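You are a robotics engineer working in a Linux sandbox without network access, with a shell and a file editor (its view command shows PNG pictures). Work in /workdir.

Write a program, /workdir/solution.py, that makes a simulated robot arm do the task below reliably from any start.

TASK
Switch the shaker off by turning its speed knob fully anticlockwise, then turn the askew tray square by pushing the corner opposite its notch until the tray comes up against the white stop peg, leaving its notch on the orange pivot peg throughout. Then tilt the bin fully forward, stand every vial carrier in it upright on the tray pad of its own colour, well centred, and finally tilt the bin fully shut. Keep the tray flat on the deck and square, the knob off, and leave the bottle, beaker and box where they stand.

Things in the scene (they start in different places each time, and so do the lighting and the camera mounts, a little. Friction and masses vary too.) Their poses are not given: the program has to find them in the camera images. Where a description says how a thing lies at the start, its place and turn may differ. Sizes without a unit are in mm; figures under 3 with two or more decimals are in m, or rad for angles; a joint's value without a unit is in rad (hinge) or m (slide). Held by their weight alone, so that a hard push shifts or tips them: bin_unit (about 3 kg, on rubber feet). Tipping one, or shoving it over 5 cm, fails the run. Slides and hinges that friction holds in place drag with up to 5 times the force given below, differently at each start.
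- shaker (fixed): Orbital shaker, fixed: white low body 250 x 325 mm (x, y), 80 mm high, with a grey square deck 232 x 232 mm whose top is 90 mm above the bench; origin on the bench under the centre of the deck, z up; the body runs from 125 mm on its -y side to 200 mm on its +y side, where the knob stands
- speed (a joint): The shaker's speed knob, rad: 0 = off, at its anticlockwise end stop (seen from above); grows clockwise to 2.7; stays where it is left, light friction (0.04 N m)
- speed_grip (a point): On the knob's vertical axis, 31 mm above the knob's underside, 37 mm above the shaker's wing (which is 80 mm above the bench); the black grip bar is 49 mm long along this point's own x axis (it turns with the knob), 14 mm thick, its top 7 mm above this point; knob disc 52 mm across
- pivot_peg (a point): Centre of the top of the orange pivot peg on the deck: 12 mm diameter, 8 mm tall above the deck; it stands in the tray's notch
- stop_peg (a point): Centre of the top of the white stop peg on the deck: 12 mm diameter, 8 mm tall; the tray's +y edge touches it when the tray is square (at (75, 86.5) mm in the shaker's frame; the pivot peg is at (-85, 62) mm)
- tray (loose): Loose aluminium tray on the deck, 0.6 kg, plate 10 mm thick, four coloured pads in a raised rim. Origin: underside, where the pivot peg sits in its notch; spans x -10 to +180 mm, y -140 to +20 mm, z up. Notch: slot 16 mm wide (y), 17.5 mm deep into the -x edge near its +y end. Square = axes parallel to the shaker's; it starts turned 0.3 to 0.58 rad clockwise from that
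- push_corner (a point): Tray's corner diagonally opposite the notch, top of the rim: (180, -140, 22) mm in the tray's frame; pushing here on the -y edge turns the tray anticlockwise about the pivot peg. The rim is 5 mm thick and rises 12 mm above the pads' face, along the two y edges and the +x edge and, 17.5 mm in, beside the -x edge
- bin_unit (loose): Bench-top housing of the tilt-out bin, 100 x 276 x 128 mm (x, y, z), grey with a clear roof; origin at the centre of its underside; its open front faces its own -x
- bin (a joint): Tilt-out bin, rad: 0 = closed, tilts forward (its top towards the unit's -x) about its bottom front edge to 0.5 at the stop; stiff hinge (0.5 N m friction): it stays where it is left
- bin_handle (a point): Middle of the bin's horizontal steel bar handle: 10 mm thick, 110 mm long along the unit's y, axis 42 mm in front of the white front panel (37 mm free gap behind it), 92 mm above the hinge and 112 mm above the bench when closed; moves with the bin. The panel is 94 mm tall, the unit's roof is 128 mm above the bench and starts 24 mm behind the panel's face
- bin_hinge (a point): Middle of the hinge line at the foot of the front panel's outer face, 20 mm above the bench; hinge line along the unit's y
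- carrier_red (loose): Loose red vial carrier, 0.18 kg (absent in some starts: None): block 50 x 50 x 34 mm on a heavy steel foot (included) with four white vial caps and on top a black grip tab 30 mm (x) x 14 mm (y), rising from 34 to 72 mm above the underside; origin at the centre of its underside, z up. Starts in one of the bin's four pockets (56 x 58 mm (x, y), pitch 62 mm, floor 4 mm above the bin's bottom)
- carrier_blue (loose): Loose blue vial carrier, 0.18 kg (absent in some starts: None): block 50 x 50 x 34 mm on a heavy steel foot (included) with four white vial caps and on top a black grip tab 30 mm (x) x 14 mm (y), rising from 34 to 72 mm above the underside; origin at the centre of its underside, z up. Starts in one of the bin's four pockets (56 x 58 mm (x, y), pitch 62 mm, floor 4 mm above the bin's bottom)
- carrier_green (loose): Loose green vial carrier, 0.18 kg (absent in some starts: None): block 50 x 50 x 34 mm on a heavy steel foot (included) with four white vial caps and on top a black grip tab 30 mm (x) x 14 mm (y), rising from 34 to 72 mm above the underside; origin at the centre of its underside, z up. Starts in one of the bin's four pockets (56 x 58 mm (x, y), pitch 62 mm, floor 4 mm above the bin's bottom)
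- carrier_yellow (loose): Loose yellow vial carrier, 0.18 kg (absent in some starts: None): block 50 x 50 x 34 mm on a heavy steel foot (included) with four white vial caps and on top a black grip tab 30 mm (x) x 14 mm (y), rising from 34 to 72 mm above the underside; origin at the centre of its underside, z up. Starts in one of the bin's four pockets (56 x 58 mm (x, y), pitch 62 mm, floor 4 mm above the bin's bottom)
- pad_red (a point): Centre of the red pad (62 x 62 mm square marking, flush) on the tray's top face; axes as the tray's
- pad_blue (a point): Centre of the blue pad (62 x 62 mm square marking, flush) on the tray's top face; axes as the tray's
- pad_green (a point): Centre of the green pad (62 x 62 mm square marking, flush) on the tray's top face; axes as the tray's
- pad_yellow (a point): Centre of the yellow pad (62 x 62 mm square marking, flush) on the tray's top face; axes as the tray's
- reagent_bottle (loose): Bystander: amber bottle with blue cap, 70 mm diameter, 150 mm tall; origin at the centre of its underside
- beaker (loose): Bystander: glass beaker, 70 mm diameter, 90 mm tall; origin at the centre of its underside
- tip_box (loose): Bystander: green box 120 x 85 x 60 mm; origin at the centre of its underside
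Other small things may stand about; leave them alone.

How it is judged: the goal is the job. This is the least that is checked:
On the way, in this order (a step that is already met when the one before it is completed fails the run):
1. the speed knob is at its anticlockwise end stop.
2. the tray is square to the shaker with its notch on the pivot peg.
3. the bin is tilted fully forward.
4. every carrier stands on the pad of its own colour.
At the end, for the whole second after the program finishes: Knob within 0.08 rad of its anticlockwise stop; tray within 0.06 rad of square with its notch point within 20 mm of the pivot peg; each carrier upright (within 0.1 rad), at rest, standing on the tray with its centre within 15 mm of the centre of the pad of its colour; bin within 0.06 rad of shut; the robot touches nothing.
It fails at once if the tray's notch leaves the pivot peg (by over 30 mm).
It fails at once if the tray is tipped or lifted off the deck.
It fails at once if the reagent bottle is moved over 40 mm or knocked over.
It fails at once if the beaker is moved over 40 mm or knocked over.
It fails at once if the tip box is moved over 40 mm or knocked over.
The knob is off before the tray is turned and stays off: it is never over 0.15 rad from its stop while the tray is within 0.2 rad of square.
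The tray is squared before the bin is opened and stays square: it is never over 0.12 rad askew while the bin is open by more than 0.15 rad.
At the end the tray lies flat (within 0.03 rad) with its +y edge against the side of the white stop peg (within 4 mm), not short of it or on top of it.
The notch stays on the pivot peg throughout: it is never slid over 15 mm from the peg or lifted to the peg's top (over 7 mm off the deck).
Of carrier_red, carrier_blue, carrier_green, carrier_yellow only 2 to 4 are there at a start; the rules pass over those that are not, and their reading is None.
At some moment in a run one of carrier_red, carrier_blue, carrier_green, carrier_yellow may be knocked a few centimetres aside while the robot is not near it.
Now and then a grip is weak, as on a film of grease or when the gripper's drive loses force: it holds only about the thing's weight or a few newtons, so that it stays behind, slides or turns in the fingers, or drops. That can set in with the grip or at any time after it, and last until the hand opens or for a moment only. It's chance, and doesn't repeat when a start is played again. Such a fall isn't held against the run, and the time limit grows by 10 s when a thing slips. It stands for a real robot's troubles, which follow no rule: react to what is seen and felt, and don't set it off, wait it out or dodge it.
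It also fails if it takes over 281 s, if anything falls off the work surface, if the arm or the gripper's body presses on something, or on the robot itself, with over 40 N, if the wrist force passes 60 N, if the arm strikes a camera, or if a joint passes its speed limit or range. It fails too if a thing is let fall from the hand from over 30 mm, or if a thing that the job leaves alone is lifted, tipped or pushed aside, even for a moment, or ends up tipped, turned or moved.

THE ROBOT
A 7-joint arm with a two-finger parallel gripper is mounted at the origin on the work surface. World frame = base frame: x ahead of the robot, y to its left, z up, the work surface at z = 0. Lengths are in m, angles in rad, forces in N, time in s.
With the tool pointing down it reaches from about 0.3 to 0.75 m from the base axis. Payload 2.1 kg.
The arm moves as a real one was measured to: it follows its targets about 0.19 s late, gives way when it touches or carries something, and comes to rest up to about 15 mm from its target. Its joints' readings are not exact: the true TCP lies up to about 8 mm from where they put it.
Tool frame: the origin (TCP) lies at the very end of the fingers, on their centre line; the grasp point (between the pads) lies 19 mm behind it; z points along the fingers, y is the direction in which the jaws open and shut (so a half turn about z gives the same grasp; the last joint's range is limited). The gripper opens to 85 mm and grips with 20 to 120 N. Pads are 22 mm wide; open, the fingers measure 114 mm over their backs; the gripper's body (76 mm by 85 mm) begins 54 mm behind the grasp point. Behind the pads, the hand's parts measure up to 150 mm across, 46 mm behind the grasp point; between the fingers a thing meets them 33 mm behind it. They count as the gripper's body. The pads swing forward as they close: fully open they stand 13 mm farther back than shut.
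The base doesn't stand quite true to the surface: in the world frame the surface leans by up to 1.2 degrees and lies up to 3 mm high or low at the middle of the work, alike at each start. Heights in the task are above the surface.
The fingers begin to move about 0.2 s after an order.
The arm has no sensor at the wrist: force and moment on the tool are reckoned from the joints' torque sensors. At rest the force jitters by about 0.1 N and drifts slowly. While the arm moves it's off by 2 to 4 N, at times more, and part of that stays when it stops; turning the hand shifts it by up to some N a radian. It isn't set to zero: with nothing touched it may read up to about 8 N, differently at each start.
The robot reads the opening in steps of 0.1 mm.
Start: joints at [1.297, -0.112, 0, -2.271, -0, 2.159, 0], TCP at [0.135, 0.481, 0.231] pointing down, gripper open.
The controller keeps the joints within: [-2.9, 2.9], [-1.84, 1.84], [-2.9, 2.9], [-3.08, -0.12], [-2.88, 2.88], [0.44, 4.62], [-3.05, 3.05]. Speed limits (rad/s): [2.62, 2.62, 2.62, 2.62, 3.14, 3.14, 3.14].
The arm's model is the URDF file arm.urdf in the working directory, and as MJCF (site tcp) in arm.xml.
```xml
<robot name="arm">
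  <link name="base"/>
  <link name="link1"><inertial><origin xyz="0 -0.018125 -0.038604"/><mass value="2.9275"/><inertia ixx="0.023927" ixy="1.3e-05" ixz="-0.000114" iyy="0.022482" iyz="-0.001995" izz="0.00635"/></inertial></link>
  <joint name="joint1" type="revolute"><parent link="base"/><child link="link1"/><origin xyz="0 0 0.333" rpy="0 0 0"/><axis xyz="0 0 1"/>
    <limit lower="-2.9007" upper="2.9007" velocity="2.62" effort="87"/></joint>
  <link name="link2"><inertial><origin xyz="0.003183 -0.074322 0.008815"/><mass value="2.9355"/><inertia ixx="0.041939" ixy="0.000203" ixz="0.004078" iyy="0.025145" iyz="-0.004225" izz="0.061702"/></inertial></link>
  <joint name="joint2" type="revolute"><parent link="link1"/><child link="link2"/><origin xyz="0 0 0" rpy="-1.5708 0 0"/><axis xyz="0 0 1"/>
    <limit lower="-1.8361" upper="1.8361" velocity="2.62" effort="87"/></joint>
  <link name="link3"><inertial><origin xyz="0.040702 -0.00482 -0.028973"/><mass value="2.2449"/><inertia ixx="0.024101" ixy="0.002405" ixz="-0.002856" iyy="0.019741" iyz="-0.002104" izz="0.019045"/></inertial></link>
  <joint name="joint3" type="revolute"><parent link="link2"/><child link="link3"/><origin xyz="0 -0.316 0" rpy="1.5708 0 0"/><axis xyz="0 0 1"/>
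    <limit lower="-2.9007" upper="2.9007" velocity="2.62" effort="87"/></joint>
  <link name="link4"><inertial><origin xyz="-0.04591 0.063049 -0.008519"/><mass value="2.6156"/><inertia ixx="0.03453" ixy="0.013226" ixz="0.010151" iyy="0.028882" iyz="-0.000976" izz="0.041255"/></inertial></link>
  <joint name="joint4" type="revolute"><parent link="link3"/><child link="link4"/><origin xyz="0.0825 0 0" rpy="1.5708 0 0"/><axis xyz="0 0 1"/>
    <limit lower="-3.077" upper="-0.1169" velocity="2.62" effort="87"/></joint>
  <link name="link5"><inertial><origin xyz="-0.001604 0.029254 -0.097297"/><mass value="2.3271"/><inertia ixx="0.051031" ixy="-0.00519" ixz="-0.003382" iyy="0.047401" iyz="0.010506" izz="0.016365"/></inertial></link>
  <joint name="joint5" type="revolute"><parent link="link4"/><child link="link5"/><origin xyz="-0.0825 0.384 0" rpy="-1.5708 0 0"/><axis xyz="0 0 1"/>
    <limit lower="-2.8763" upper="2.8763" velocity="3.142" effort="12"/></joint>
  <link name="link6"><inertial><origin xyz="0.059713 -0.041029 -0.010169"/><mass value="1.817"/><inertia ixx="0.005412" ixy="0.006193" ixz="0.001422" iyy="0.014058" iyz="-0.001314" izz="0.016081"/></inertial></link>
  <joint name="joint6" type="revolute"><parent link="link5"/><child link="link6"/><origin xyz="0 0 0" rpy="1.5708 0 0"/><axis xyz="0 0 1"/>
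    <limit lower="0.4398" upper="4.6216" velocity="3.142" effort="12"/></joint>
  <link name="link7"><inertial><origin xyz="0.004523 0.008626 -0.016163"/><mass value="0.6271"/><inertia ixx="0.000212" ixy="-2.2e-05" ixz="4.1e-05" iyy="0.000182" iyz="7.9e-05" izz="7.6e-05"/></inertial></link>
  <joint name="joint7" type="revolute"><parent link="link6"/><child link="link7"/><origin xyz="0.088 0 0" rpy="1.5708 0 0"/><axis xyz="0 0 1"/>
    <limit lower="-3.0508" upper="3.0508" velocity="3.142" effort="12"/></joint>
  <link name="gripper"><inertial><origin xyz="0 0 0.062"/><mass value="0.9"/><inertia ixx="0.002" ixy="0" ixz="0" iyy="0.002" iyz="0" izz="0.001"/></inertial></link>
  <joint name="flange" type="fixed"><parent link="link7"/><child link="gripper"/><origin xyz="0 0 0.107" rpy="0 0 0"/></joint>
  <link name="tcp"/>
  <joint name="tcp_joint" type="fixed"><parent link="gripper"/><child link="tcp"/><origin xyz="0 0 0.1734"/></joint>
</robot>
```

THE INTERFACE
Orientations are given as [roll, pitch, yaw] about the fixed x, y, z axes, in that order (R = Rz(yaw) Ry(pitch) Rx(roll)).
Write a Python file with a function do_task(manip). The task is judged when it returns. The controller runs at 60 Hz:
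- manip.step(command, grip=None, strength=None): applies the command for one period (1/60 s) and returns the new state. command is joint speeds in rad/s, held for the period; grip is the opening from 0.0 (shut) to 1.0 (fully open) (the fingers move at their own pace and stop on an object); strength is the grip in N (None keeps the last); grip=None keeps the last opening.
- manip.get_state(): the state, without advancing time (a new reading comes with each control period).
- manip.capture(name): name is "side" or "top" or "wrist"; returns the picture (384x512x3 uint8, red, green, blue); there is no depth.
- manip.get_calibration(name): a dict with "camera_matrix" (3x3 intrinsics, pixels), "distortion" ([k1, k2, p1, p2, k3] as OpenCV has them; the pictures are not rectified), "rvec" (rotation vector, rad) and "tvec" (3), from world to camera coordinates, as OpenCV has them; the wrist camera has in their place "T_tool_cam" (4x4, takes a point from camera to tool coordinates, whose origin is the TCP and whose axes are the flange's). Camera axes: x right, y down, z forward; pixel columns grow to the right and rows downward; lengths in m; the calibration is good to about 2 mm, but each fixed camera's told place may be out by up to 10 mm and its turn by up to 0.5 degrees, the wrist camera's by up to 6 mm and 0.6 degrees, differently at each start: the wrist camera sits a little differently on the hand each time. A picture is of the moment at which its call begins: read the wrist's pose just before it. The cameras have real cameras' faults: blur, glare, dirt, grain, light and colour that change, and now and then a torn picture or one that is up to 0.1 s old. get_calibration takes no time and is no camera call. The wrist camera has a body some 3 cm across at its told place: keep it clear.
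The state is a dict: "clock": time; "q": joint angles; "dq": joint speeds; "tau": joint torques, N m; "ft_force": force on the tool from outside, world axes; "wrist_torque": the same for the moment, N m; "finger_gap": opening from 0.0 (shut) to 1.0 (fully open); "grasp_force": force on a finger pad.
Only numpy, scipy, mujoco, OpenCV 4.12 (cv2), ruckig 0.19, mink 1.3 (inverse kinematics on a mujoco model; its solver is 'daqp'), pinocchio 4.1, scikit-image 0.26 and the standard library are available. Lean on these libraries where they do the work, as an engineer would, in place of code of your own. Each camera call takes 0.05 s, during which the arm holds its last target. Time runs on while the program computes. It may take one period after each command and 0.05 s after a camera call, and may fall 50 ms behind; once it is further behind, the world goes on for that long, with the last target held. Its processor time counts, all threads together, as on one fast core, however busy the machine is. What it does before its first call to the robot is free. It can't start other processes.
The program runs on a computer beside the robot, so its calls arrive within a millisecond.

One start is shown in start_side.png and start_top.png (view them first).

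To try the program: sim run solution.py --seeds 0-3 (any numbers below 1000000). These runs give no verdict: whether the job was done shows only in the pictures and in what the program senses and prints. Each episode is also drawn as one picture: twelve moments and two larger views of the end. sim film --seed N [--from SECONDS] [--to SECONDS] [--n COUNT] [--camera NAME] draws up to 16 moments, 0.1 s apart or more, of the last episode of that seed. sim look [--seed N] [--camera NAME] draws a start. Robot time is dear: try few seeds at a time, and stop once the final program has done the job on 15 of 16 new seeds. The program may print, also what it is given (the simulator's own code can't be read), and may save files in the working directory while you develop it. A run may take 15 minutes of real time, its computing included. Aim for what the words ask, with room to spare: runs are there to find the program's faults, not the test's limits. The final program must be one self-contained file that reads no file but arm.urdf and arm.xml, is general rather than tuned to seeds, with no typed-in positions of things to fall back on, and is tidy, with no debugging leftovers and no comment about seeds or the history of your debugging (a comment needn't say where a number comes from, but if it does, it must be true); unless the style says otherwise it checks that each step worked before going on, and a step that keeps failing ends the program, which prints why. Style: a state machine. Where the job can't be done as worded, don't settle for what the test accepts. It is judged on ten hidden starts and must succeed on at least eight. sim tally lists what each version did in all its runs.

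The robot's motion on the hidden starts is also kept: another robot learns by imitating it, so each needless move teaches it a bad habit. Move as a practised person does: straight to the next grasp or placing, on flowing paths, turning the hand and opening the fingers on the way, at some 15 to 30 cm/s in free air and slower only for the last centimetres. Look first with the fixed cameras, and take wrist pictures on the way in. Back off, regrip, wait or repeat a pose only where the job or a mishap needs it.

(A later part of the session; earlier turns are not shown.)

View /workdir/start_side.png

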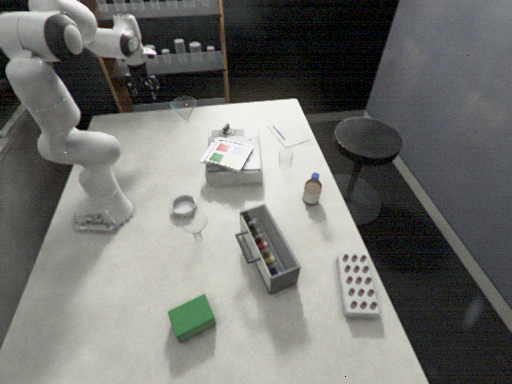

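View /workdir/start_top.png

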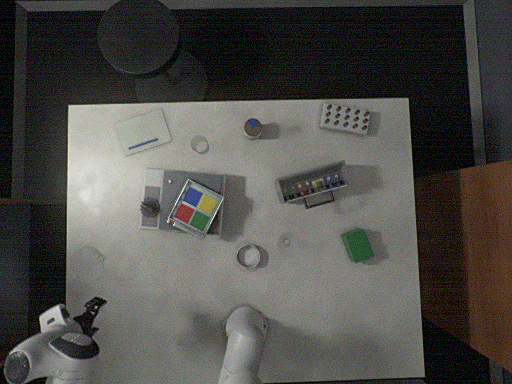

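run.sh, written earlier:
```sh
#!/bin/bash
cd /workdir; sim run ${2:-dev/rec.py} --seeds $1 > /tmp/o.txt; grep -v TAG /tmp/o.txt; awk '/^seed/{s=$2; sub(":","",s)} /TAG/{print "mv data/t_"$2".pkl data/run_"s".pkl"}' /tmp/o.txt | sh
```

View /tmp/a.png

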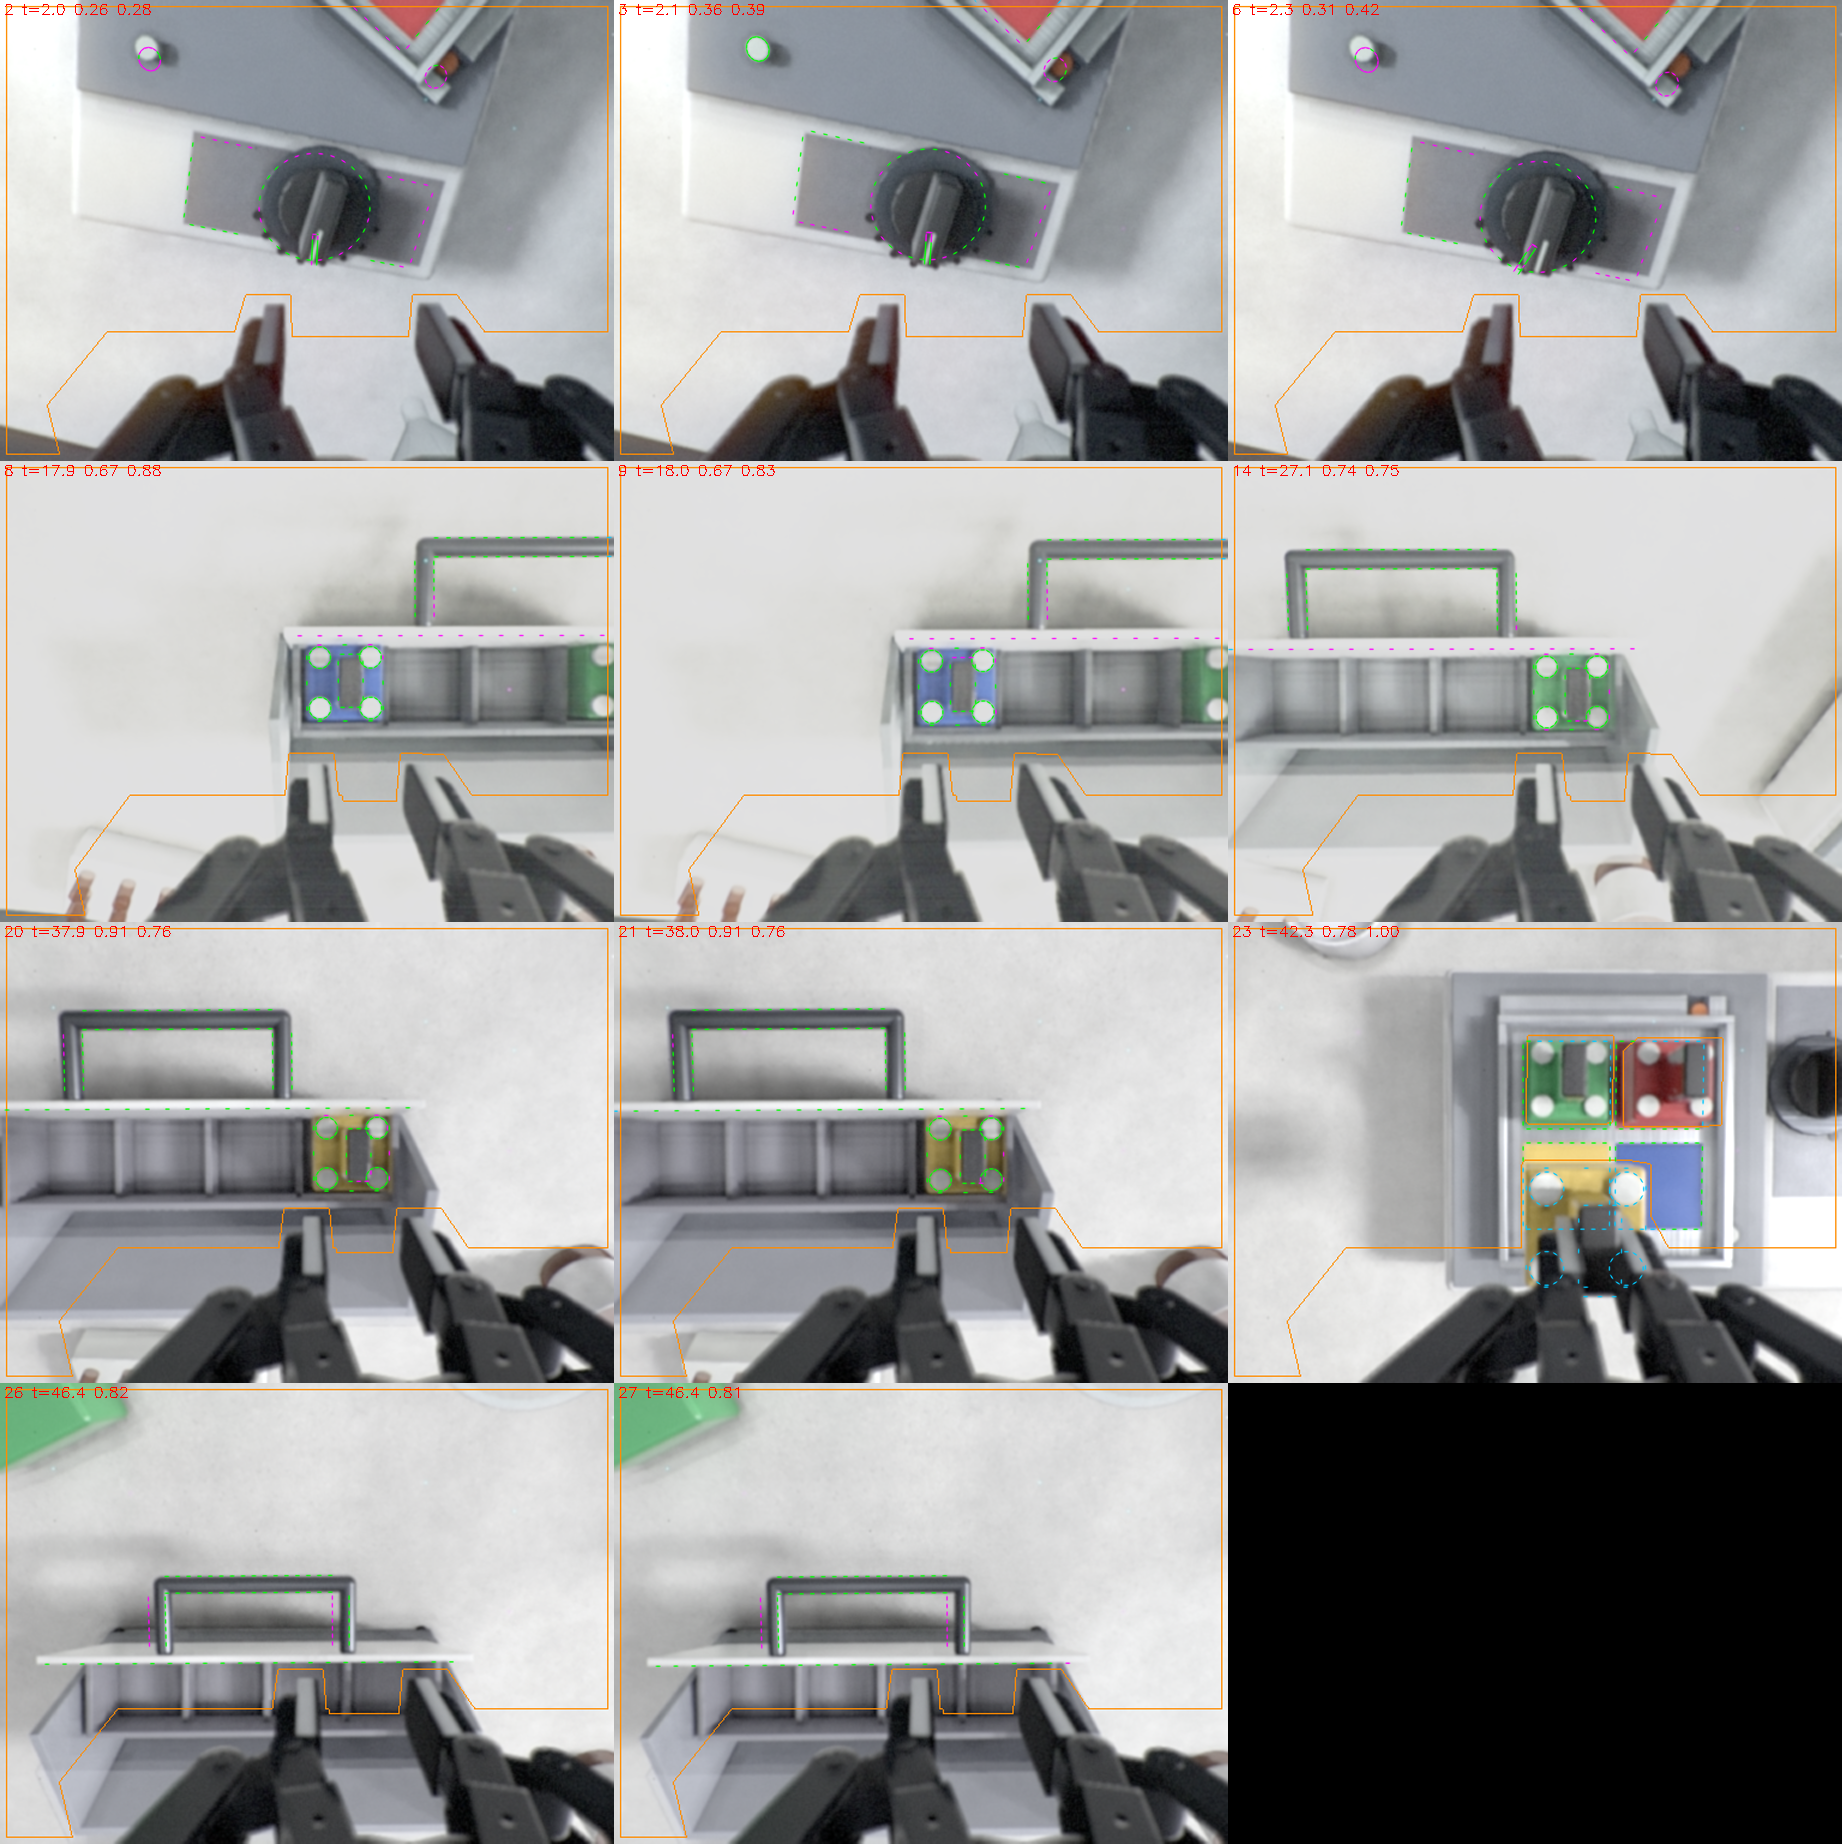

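```bash
cd /workdir && cat -n solution.py | sed -n 1,420p
```

```bash
cd /workdir && cat -n solution.py | sed -n '421,$p'
```

```bash
cd /workdir && cat dev/rec.py dev/show.py dev/ed.py dev/run.sh dev/lg.py; ls data dev; sim tally
```

```text
     1	"""Switch the shaker off, square its tray, and move the vial carriers from the bin to their pads."""
     2	from collections import deque
     3	
     4	import cv2
     5	import mink
     6	import mujoco
     7	import numpy as np
     8	import ruckig
     9	from scipy.spatial.transform import Rotation
    10	
    11	DT = 1 / 60
    12	UP = np.array([0.0, 0.0, 1.0])
    13	
    14	
    15	class Failure(Exception):
    16	    """A step that cannot be completed; the text says why."""
    17	
    18	
    19	# ------------------------------------------------------------------ geometry
    20	
    21	def frame(xyz=(0, 0, 0), yaw=0.0, pitch=0.0, roll=0.0):
    22	    """4x4 transform with R = Rz(yaw) Ry(pitch) Rx(roll)."""
    23	    T = np.eye(4)
    24	    T[:3, :3] = Rotation.from_euler("ZYX", [yaw, pitch, roll]).as_matrix()
    25	    T[:3, 3] = xyz
    26	    return T
    27	
    28	
    29	def at(x=0.0, y=0.0, z=0.0, yaw=0.0, pitch=0.0):
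    30	    """frame() with the place in mm."""
    31	    return frame(np.array([x, y, z]) / 1000, yaw, pitch)
    32	
    33	
    34	def apply(T, points):
    35	    return np.asarray(points) @ T[:3, :3].T + T[:3, 3]
    36	
    37	
    38	def yaw_of(T):
    39	    return np.arctan2(T[1, 0], T[0, 0])
    40	
    41	
    42	def wrap(angle, period=2 * np.pi):
    43	    return (angle + period / 2) % period - period / 2
    44	
    45	
    46	def nudged(T, p):
    47	    """T shifted and turned in its own axes by p = (x, y, z, yaw, pitch, roll)."""
    48	    return T @ frame(p[:3], *p[3:6])
    49	
    50	
    51	# A "hand" is the tool frame turned over, so that its z axis points up the fingers to the wrist.
    52	FLIP = frame(roll=np.pi)
    53	
    54	
    55	def to_pose(hand, near_yaw):
    56	    """(x, y, z, yaw, lean about world x, lean about world y): a form that can be interpolated."""
    57	    axis = np.cross(UP, hand[:3, 2])
    58	    lean = axis / np.sinc(np.arctan2(np.linalg.norm(axis), hand[2, 2]) / np.pi)
    59	    yaw = yaw_of(Rotation.from_rotvec(-lean).as_matrix() @ hand[:3, :3])
    60	    return np.r_[hand[:3, 3], near_yaw + wrap(yaw - near_yaw), lean[:2]]
    61	
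    62	
    63	def to_hand(pose):
    64	    hand = frame(pose[:3], pose[3])
    65	    hand[:3, :3] = Rotation.from_rotvec([pose[4], pose[5], 0]).as_matrix() @ hand[:3, :3]
    66	    return hand
    67	
    68	
    69	# ------------------------------------------------------------------ arm
    70	
    71	class Stroke:
    72	    """One jerk-limited movement along path(0..1). Strokes that overlap in time add up and so blend."""
    73	
    74	    def __init__(self, path, length, speed, start):
    75	        limits = ruckig.InputParameter(1)
    76	        limits.current_position, limits.target_position = [0.0], [length]
    77	        limits.max_velocity, limits.max_acceleration, limits.max_jerk = [speed], [0.7], [3.5]
    78	        self.profile = ruckig.Trajectory(1)
    79	        ruckig.Ruckig(1).calculate(limits, self.profile)
    80	        self.path, self.length, self.start = path, length, start
    81	        self.end = start + self.profile.duration
    82	        self.origin = path(0.0)
    83	
    84	    def offset(self, t):
    85	        done = self.profile.at_time(np.clip(t - self.start, 0, self.profile.duration))[0][0]
    86	        return self.path(done / self.length) - self.origin
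    87	
    88	
    89	class Arm:
    90	    """Plans the hand's motion, and leads the arm's soft, late servo so that it keeps to the plan."""
    91	
    92	    # The servo as a spring and damper in the joints plus one at the tool, from logged motion.
    93	    JOINT_STIFFNESS = np.diag([40.0, 30, 50, 25, 35, 25, 10])
    94	    JOINT_DAMPING = np.diag([4.0, 6, 5, 5, 3, 2, 1])
    95	    TOOL_STIFFNESS = np.repeat([350.0, 16.0], 3)
    96	    TOOL_DAMPING = np.repeat([35.0, 2.2], 3)
    97	    FRICTION = np.array([0.47, 0.75, 0.42, 0.47, 0.75, 0.68, 0.28])
    98	    DELAY = 0.085
    99	    YAW_CENTRE = 0.6    # hand yaws are taken within half a turn of this, which suits the last joint
   100	
   101	    def __init__(self, manip):
   102	        self.manip = manip
   103	        self.model = mujoco.MjModel.from_xml_path("arm.xml")
   104	        self.data = mujoco.MjData(self.model)
   105	        self.ik = mink.Configuration(self.model)
   106	        self.reach = mink.FrameTask("tcp", "site", 1.0, 1.0)
   107	        self.unrolled = mink.PostureTask(self.model, [0, 0, 0.01, 0, 0.01, 0, 0])
   108	        self.unrolled.set_target(np.zeros(7))
   109	        self.limits = [mink.ConfigurationLimit(self.model, min_distance_from_limits=0.1)]
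   110	        self.J = np.zeros((6, 7))
   111	        self.read(manip.get_state())
   112	        self.now, self.clock = 0.0, self.state["clock"]     # the plan's time, and the robot's
   113	        self.target = self.state["q"].copy()
   114	        self.wanted = self.target.copy()
   115	        self.ik.update(self.target)
   116	        self.base, self.strokes = to_pose(self.hand, self.YAW_CENTRE), []
   117	        self.history = deque([(self.now, self.target.copy())], 12)
   118	        self.rate, self.accel, self.trim = np.zeros((3, 7))
   119	        self.force, self.torque = self.state["ft_force"].copy(), self.state["wrist_torque"].copy()
   120	        self.lag = np.zeros(3)
   121	        self.yielding = False       # in contact: do not fight position errors
   122	        self.push = np.zeros(3)     # force to exert on top of following the plan
   123	        self.opening, self.strength = 85.0, 40.0
   124	
   125	    def read(self, state):
   126	        self.state = state
   127	        self.data.qpos[:] = state["q"]
   128	        mujoco.mj_forward(self.model, self.data)
   129	        mujoco.mj_jacSite(self.model, self.data, self.J[:3], self.J[3:], 0)
   130	        tool = np.eye(4)
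   131	        tool[:3, :3], tool[:3, 3] = self.data.site_xmat[0].reshape(3, 3), self.data.site_xpos[0]
   132	        self.hand = tool @ FLIP
   133	        self.velocity = self.J @ state["dq"]
   134	        self.gap = 85 * state["finger_gap"]
   135	
   136	    def planned(self, t=np.inf):
   137	        return self.base + sum(stroke.offset(t) for stroke in self.strokes)
   138	
   139	    @property
   140	    def goal(self):
   141	        return to_hand(self.planned())
   142	
   143	    @property
   144	    def time_left(self):
   145	        return max([stroke.end - self.now for stroke in self.strokes], default=-np.inf)
   146	
   147	    def go(self, hand, speed=0.28):
   148	        """Add a straight stroke from the present goal to a new one."""
   149	        move = to_pose(hand, self.YAW_CENTRE) - self.planned()
   150	        tip, wrist = np.linalg.norm((hand - self.goal)[:3] @ [[0, 0], [0, 0], [0, 0.28], [1, 1]], axis=0)
   151	        length = max(tip, wrist, 0.15 * abs(move[3]), 0.3 * np.linalg.norm(move[4:]), 1e-5)
   152	        self.strokes.append(Stroke(lambda s: s * move, length, speed, self.now))
   153	
   154	    def follow(self, hand_at, start, stop, radius, speed):
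   155	        """Add a stroke along hand_at(angle); `radius` converts the angle to a length."""
   156	        near = self.planned()[3]
   157	        def path(s):
   158	            return to_pose(hand_at(start + s * (stop - start)), near + s * turn)
   159	        turn = 0.0
   160	        for s in np.linspace(0, 1, 5):
   161	            turn = path(s)[3] - near
   162	        self.strokes.append(Stroke(path, abs(stop - start) * radius + 1e-5, speed, self.now))
   163	
   164	    def halt(self):
   165	        self.base, self.strokes = self.planned(self.now), []
   166	
   167	    def relax(self):
   168	        """Stop, and take the load off whatever the hand presses on."""
   169	        self.halt()
   170	        self.go(self.hand)
   171	        self.push = np.zeros(3)
   172	
   173	    def step(self):
   174	        self.read(self.manip.get_state())
   175	        # The plan runs on through a camera call, but waits out any longer gap.
   176	        dt = np.clip(self.state["clock"] - self.clock, DT, 5 * DT)
   177	        self.now, self.clock = self.now + dt, self.state["clock"]
   178	        for stroke in [s for s in self.strokes if s.end < self.now - 1]:
   179	            self.base = self.base + stroke.offset(np.inf)
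   180	            self.strokes.remove(stroke)
   181	        self.reach.set_target(mink.SE3.from_matrix(to_hand(self.planned(self.now)) @ FLIP))
   182	        for _ in range(2):
   183	            velocity = mink.solve_ik(self.ik, [self.reach, self.unrolled], DT, "daqp", 1e-5, limits=self.limits)
   184	            self.ik.integrate_inplace(velocity, DT)
   185	        q = self.ik.q
   186	        rate = (q - self.history[-1][1]) / dt
   187	        self.accel = (self.accel + (rate - self.rate) / dt) / 2
   188	        self.rate = rate
   189	        self.history.append((self.now, q))
   190	        times, past = zip(*self.history)
   191	        due = [np.interp(self.now - self.DELAY, times, joint) for joint in np.transpose(past)]
   192	        error = due - self.state["q"]
   193	        self.lag = self.J[:3] @ error
   194	        if self.yielding:
   195	            error = np.zeros(7)
   196	
   197	        K = self.JOINT_STIFFNESS + self.J.T * self.TOOL_STIFFNESS @ self.J
   198	        B = self.JOINT_DAMPING + self.J.T * self.TOOL_DAMPING @ self.J
   199	        self.trim = np.clip(self.trim + 2.5 * dt * K @ error, -4, 4)
   200	        inertia = np.zeros(7)
   201	        mujoco.mj_mulM(self.model, self.data, inertia, self.accel)
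   202	        friction = self.FRICTION * np.tanh((rate + 7 * error) / 0.015)
   203	        torque = inertia + B @ rate + friction + self.trim + self.J[:3].T @ self.push
   204	        wanted = q + 0.4 * error + np.linalg.solve(K, torque)
   205	        # What the target missed while it was held is made up over the next few periods.
   206	        command = (wanted - self.wanted) / dt
   207	        command = np.clip(command + 0.3 * ((wanted - self.target) / DT - command), -2.5, 2.5)
   208	        self.wanted = wanted
   209	        self.target += command * DT
   210	        self.read(self.manip.step(command, self.opening / 85, self.strength))
   211	        self.force += 0.25 * (self.state["ft_force"] - self.force)
   212	        self.torque += 0.25 * (self.state["wrist_torque"] - self.torque)
   213	
   214	    def run(self, early=-DELAY, until=None):
   215	        """Carry on until `early` seconds before the plan ends; True if `until` stopped it first."""
   216	        while self.time_left > early:
   217	            self.step()
   218	            if until and until():
   219	                return True
   220	        return False
   221	
   222	    def wait(self, seconds, until=None):
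   223	        end = self.now + seconds
   224	        while self.now < end:
   225	            self.step()
   226	            if until and until():
   227	                return True
   228	        return False
   229	
   230	    def grasp(self, strength):
   231	        """Close the fingers; returns the gap in mm at which they stop."""
   232	        self.opening, self.strength, self.yielding = 0.0, strength, True
   233	        gaps = deque(maxlen=5)
   234	        def stopped():
   235	            gaps.append(self.gap)
   236	            return len(gaps) == 5 and np.ptp(gaps) < 0.3
   237	        self.wait(0.3)
   238	        self.wait(1.2, stopped)
   239	        self.relax()
   240	        return self.gap
   241	
   242	    def release(self, opening):
   243	        held = self.gap
   244	        self.opening = opening
   245	        self.wait(1.0, lambda: self.gap > min(held + 6, opening - 2))
   246	        self.yielding = False
   247	
   248	    def swing(self, hand_at, angle_now, start, stop, radius, speed, give, load=(0, 0, 0)):
   249	        """Drive something along an arc up to its end stop; returns the angle that was reached.
   250	
   251	        The arm acts as a spring. The stop is felt when the hand stalls and falls `give` farther
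   252	        behind the plan than it was while moving. A jam or a slipping grip ends the swing as well.
   253	        """
   254	        sign = np.sign(stop - start)
   255	        slow = start + sign * max(sign * (stop - start) - 0.03, 0)
   256	        self.yielding, self.push = True, np.array(load, float)
   257	        rest, lags, slowed = self.force.copy(), [0.0], False
   258	        self.follow(hand_at, start, slow, radius, speed)
   259	        while self.time_left > -0.3:
   260	            if not slowed and self.time_left < 0.22:
   261	                slowed = True
   262	                self.follow(hand_at, slow, stop + sign * 0.15, radius, 0.4 * speed)
   263	            self.step()
   264	            angle = angle_now()
   265	            to_go = sign * (stop - angle)
   266	            tangent = sign * (hand_at(angle + 0.01) - hand_at(angle))[:3, 3]
   267	            tangent /= np.linalg.norm(tangent)
   268	            lag, stalled = self.lag @ tangent, self.velocity[:3] @ tangent < 0.2 * speed
   269	            if to_go > 0.05:
   270	                lags.append(lag)
   271	            elif to_go < -0.03 or stalled and lag > np.median(lags[-25:]) + give:
   272	                break
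   273	            if np.linalg.norm(self.lag) > 0.01 + 3 * give or np.linalg.norm(self.force - rest) > 30:
   274	                break
   275	        self.relax()
   276	        return angle
   277	
   278	
   279	# ------------------------------------------------------------------ pictures
   280	
   281	class Camera:
   282	    def __init__(self, manip, name):
   283	        calibration = manip.get_calibration(name)
   284	        self.manip, self.name = manip, name
   285	        self.K = np.array(calibration["camera_matrix"])
   286	        self.maps = cv2.initUndistortRectifyMap(
   287	            self.K, np.array(calibration["distortion"]), None, self.K, (512, 384), cv2.CV_32FC1)
   288	        if name == "wrist":
   289	            self.mount = FLIP @ calibration["T_tool_cam"]
   290	        else:
   291	            view = frame(np.ravel(calibration["tvec"]))
   292	            view[:3, :3] = Rotation.from_rotvec(np.ravel(calibration["rvec"])).as_matrix()
   293	            self.mount = np.linalg.inv(view)
   294	
   295	    def shoot(self, carrier=np.eye(4), count=1):
   296	        """A picture, averaged over `count` exposures; `carrier` is the frame the camera is mounted in."""
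   297	        raw = np.mean([self.manip.capture(self.name) for _ in range(count)], axis=0, dtype=np.float32)
   298	        rgb = cv2.remap(raw, *self.maps, cv2.INTER_LINEAR, borderMode=cv2.BORDER_REPLICATE)
   299	        return Picture(rgb, self.K, carrier @ self.mount)
   300	
   301	
   302	class Picture:
   303	    """An undistorted, white-balanced picture, and the pose from which it was taken."""
   304	
   305	    def __init__(self, rgb, K, pose):
   306	        pixels = rgb[4::8, 4::8].reshape(-1, 3)
   307	        level = pixels.mean(1)
   308	        white = np.median(pixels[level >= np.percentile(level, 65)], axis=0).clip(1)
   309	        self.rgb = cv2.GaussianBlur(rgb, (0, 0), 0.7) / white
   310	        self.K, self.pose, self.view = K, pose, np.linalg.inv(pose)
   311	        self.clear = np.zeros(rgb.shape[:2], np.uint8)
   312	        self.clear[5:-5, 5:-5] = 1
   313	
   314	    def project(self, points):
   315	        p = apply(self.view, points) @ self.K.T
   316	        return p[..., :2] / p[..., 2:].clip(1e-3)
   317	
   318	    def sample(self, uv):
   319	        return cv2.remap(self.rgb, uv.astype(np.float32), None, cv2.INTER_LINEAR, borderMode=cv2.BORDER_REPLICATE)
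   320	
   321	    def hide(self, T, lo, hi):
   322	        """Mark what lies behind the box lo..hi (mm, in frame T) as not seen."""
   323	        corners = np.stack(np.meshgrid(*zip(lo, hi)), -1).reshape(-1, 3) / 1000
   324	        hull = cv2.convexHull(self.project(apply(T, corners)).clip(-3000, 3000).astype(np.int32))
   325	        cv2.fillConvexPoly(self.clear, hull, 0)
   326	
   327	    def sees(self, uv):
   328	        u, v = np.moveaxis(uv.clip(0, (511, 383)).astype(int), -1, 0)
   329	        return self.clear[v, u] > 0
   330	
   331	    def plan(self, T, size, cell):
   332	        """The xy plane of frame T seen square on; pixel (column, row) is the point (x, y) / cell."""
   333	        H = self.K @ (self.view @ T)[:3, [0, 1, 3]] @ np.diag([cell, cell, 1])
   334	        return cv2.warpPerspective(self.rgb, H, size, flags=cv2.INTER_LINEAR | cv2.WARP_INVERSE_MAP)
   335	
   336	
   337	# An outline has one row per edge point: place (3), direction (3), look (3), and a radius that
   338	# offsets it sideways. The `look` weights on red, green, blue give more on the left of the edge.
   339	DARK, LIGHT = np.full(3, -1 / 3), np.full(3, 1 / 3)
   340	TINT = {"red": np.array([1, -0.5, -0.5]), "blue": np.array([-0.6, -0.4, 1]),
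   341	        "green": np.array([-0.6, 1, -0.4]), "yellow": np.array([0.5, 0.5, -1])}
   342	
   343	
   344	def line(a, b, look, n, radius=0.0):
   345	    a, b = np.array(a) / 1000, np.array(b) / 1000
   346	    points = a + (b - a) * ((np.arange(n) + 0.5) / n)[:, None]
   347	    return np.c_[points, np.tile([*(b - a) / np.linalg.norm(b - a), *look, radius / 1000], (n, 1))]
   348	
   349	
   350	def rectangle(x0, x1, y0, y1, z, look, n):
   351	    corners = [(x0, y0, z), (x1, y0, z), (x1, y1, z), (x0, y1, z)]
   352	    return np.vstack([line(corners[i - 1], corners[i], look, n) for i in range(4)])
   353	
   354	
   355	def circle(x, y, z, radius, look, n):
   356	    angle = np.arange(n) * 2 * np.pi / n
   357	    cos, sin = np.cos(angle), np.sin(angle)
   358	    points = np.c_[x + radius * cos, y + radius * sin, np.full(n, z)] / 1000
   359	    return np.c_[points, -sin, cos, np.zeros(n), np.tile([*look, 0], (n, 1))]
   360	
   361	
   362	def rod(a, b, radius, look, n):
   363	    return np.vstack([line(a, b, look, n, radius), line(b, a, look, n, radius)])
   364	
   365	
   366	def mirrored(*outlines):
   367	    """The outlines together with their mirror images in the xz plane."""
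   368	    half = np.vstack(outlines)
   369	    return np.vstack([half, half * [1, -1, 1, -1, 1, -1, 1, 1, 1, 1]])
   370	
   371	
   372	def moved(T, outline):
   373	    return np.hstack([apply(T, outline[:, :3]), outline[:, 3:6] @ T[:3, :3].T, outline[:, 6:]])
   374	
   375	
   376	def trace(pic, outline):
   377	    """Pixels of an outline's points, and the edges' outward normals there."""
   378	    uv = pic.project(outline[:, :3])
   379	    along = pic.project(outline[:, :3] + 1e-4 * outline[:, 3:6]) - uv
   380	    normal = along[:, ::-1] * (-1, 1) / (np.linalg.norm(along, axis=1, keepdims=True) + 1e-9)
   381	    depth = apply(pic.view, outline[:, :3])[:, 2]
   382	    return uv + normal * (outline[:, 9] * pic.K[0, 0] / depth)[:, None], normal
   383	
   384	
   385	def contrast(pic, uv, normal, look, step):
   386	    inner, outer = pic.sample(uv - step * normal), pic.sample(uv + step * normal)
   387	    return np.einsum("...c,...c->...", inner - outer, look), (inner + outer) @ np.full(3, 1 / 6, np.float32)
   388	
   389	
   390	def match(pic, uv, normal, look, step=2.0):
   391	    """For each row of pixels, how well the picture bears out edges there: about 0 to 1."""
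   392	    difference, level = contrast(pic, uv, normal, look, step)
   393	    return (np.tanh(difference / (level + 0.1) / 0.3) * pic.sees(uv)).mean(-1)
   394	
   395	
   396	def best_of(pic, model, candidates, step=2.0):
   397	    """The candidate whose outline model(candidate) matches the picture best."""
   398	    outlines = np.array([model(c) for c in candidates])
   399	    uv, normal = (a.reshape(len(outlines), -1, 2) for a in trace(pic, np.vstack(outlines)))
   400	    return candidates[match(pic, uv, normal, outlines[..., 6:9], step).argmax()]
   401	
   402	
   403	def find_edges(pic, outline, reach):
   404	    """The edge nearest each outline point, looked for along its normal, and the trust it deserves."""
   405	    uv, normal = trace(pic, outline)
   406	    k = np.arange(-reach - 1, reach + 2)
   407	    c, level = contrast(pic, uv + k[:, None, None] * normal, normal, outline[:, 6:9], 1.0)
   408	    c = c / (level.mean(0) + 0.1)
   409	    peak = (c[1:-1] >= c[:-2]) & (c[1:-1] > c[2:])
   410	    i = 1 + (np.sqrt(c[1:-1].clip(0)) * peak * np.exp(-0.5 * (k[1:-1, None] / reach) ** 2)).argmax(0)
   411	    j = np.arange(len(uv))
   412	    before, top, after = c[i - 1, j], c[i, j], c[i + 1, j]
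   413	    offset = k[i] + np.clip(0.5 * (after - before) / np.maximum(2 * top - before - after, 1e-6), -0.5, 0.5)
   414	    seen = pic.sees(uv)
   415	    return uv + offset[:, None] * normal, normal, np.clip((top - 0.03) / 0.1, 0, 1) * peak[i - 1, j] * seen, seen
   416	
   417	
   418	def fit(pic, model, spread, search=0, reaches=(6, 3, 2)):
   419	    """Fit the outline model(p) to the picture, from p = 0 give or take `spread`.
   420
```

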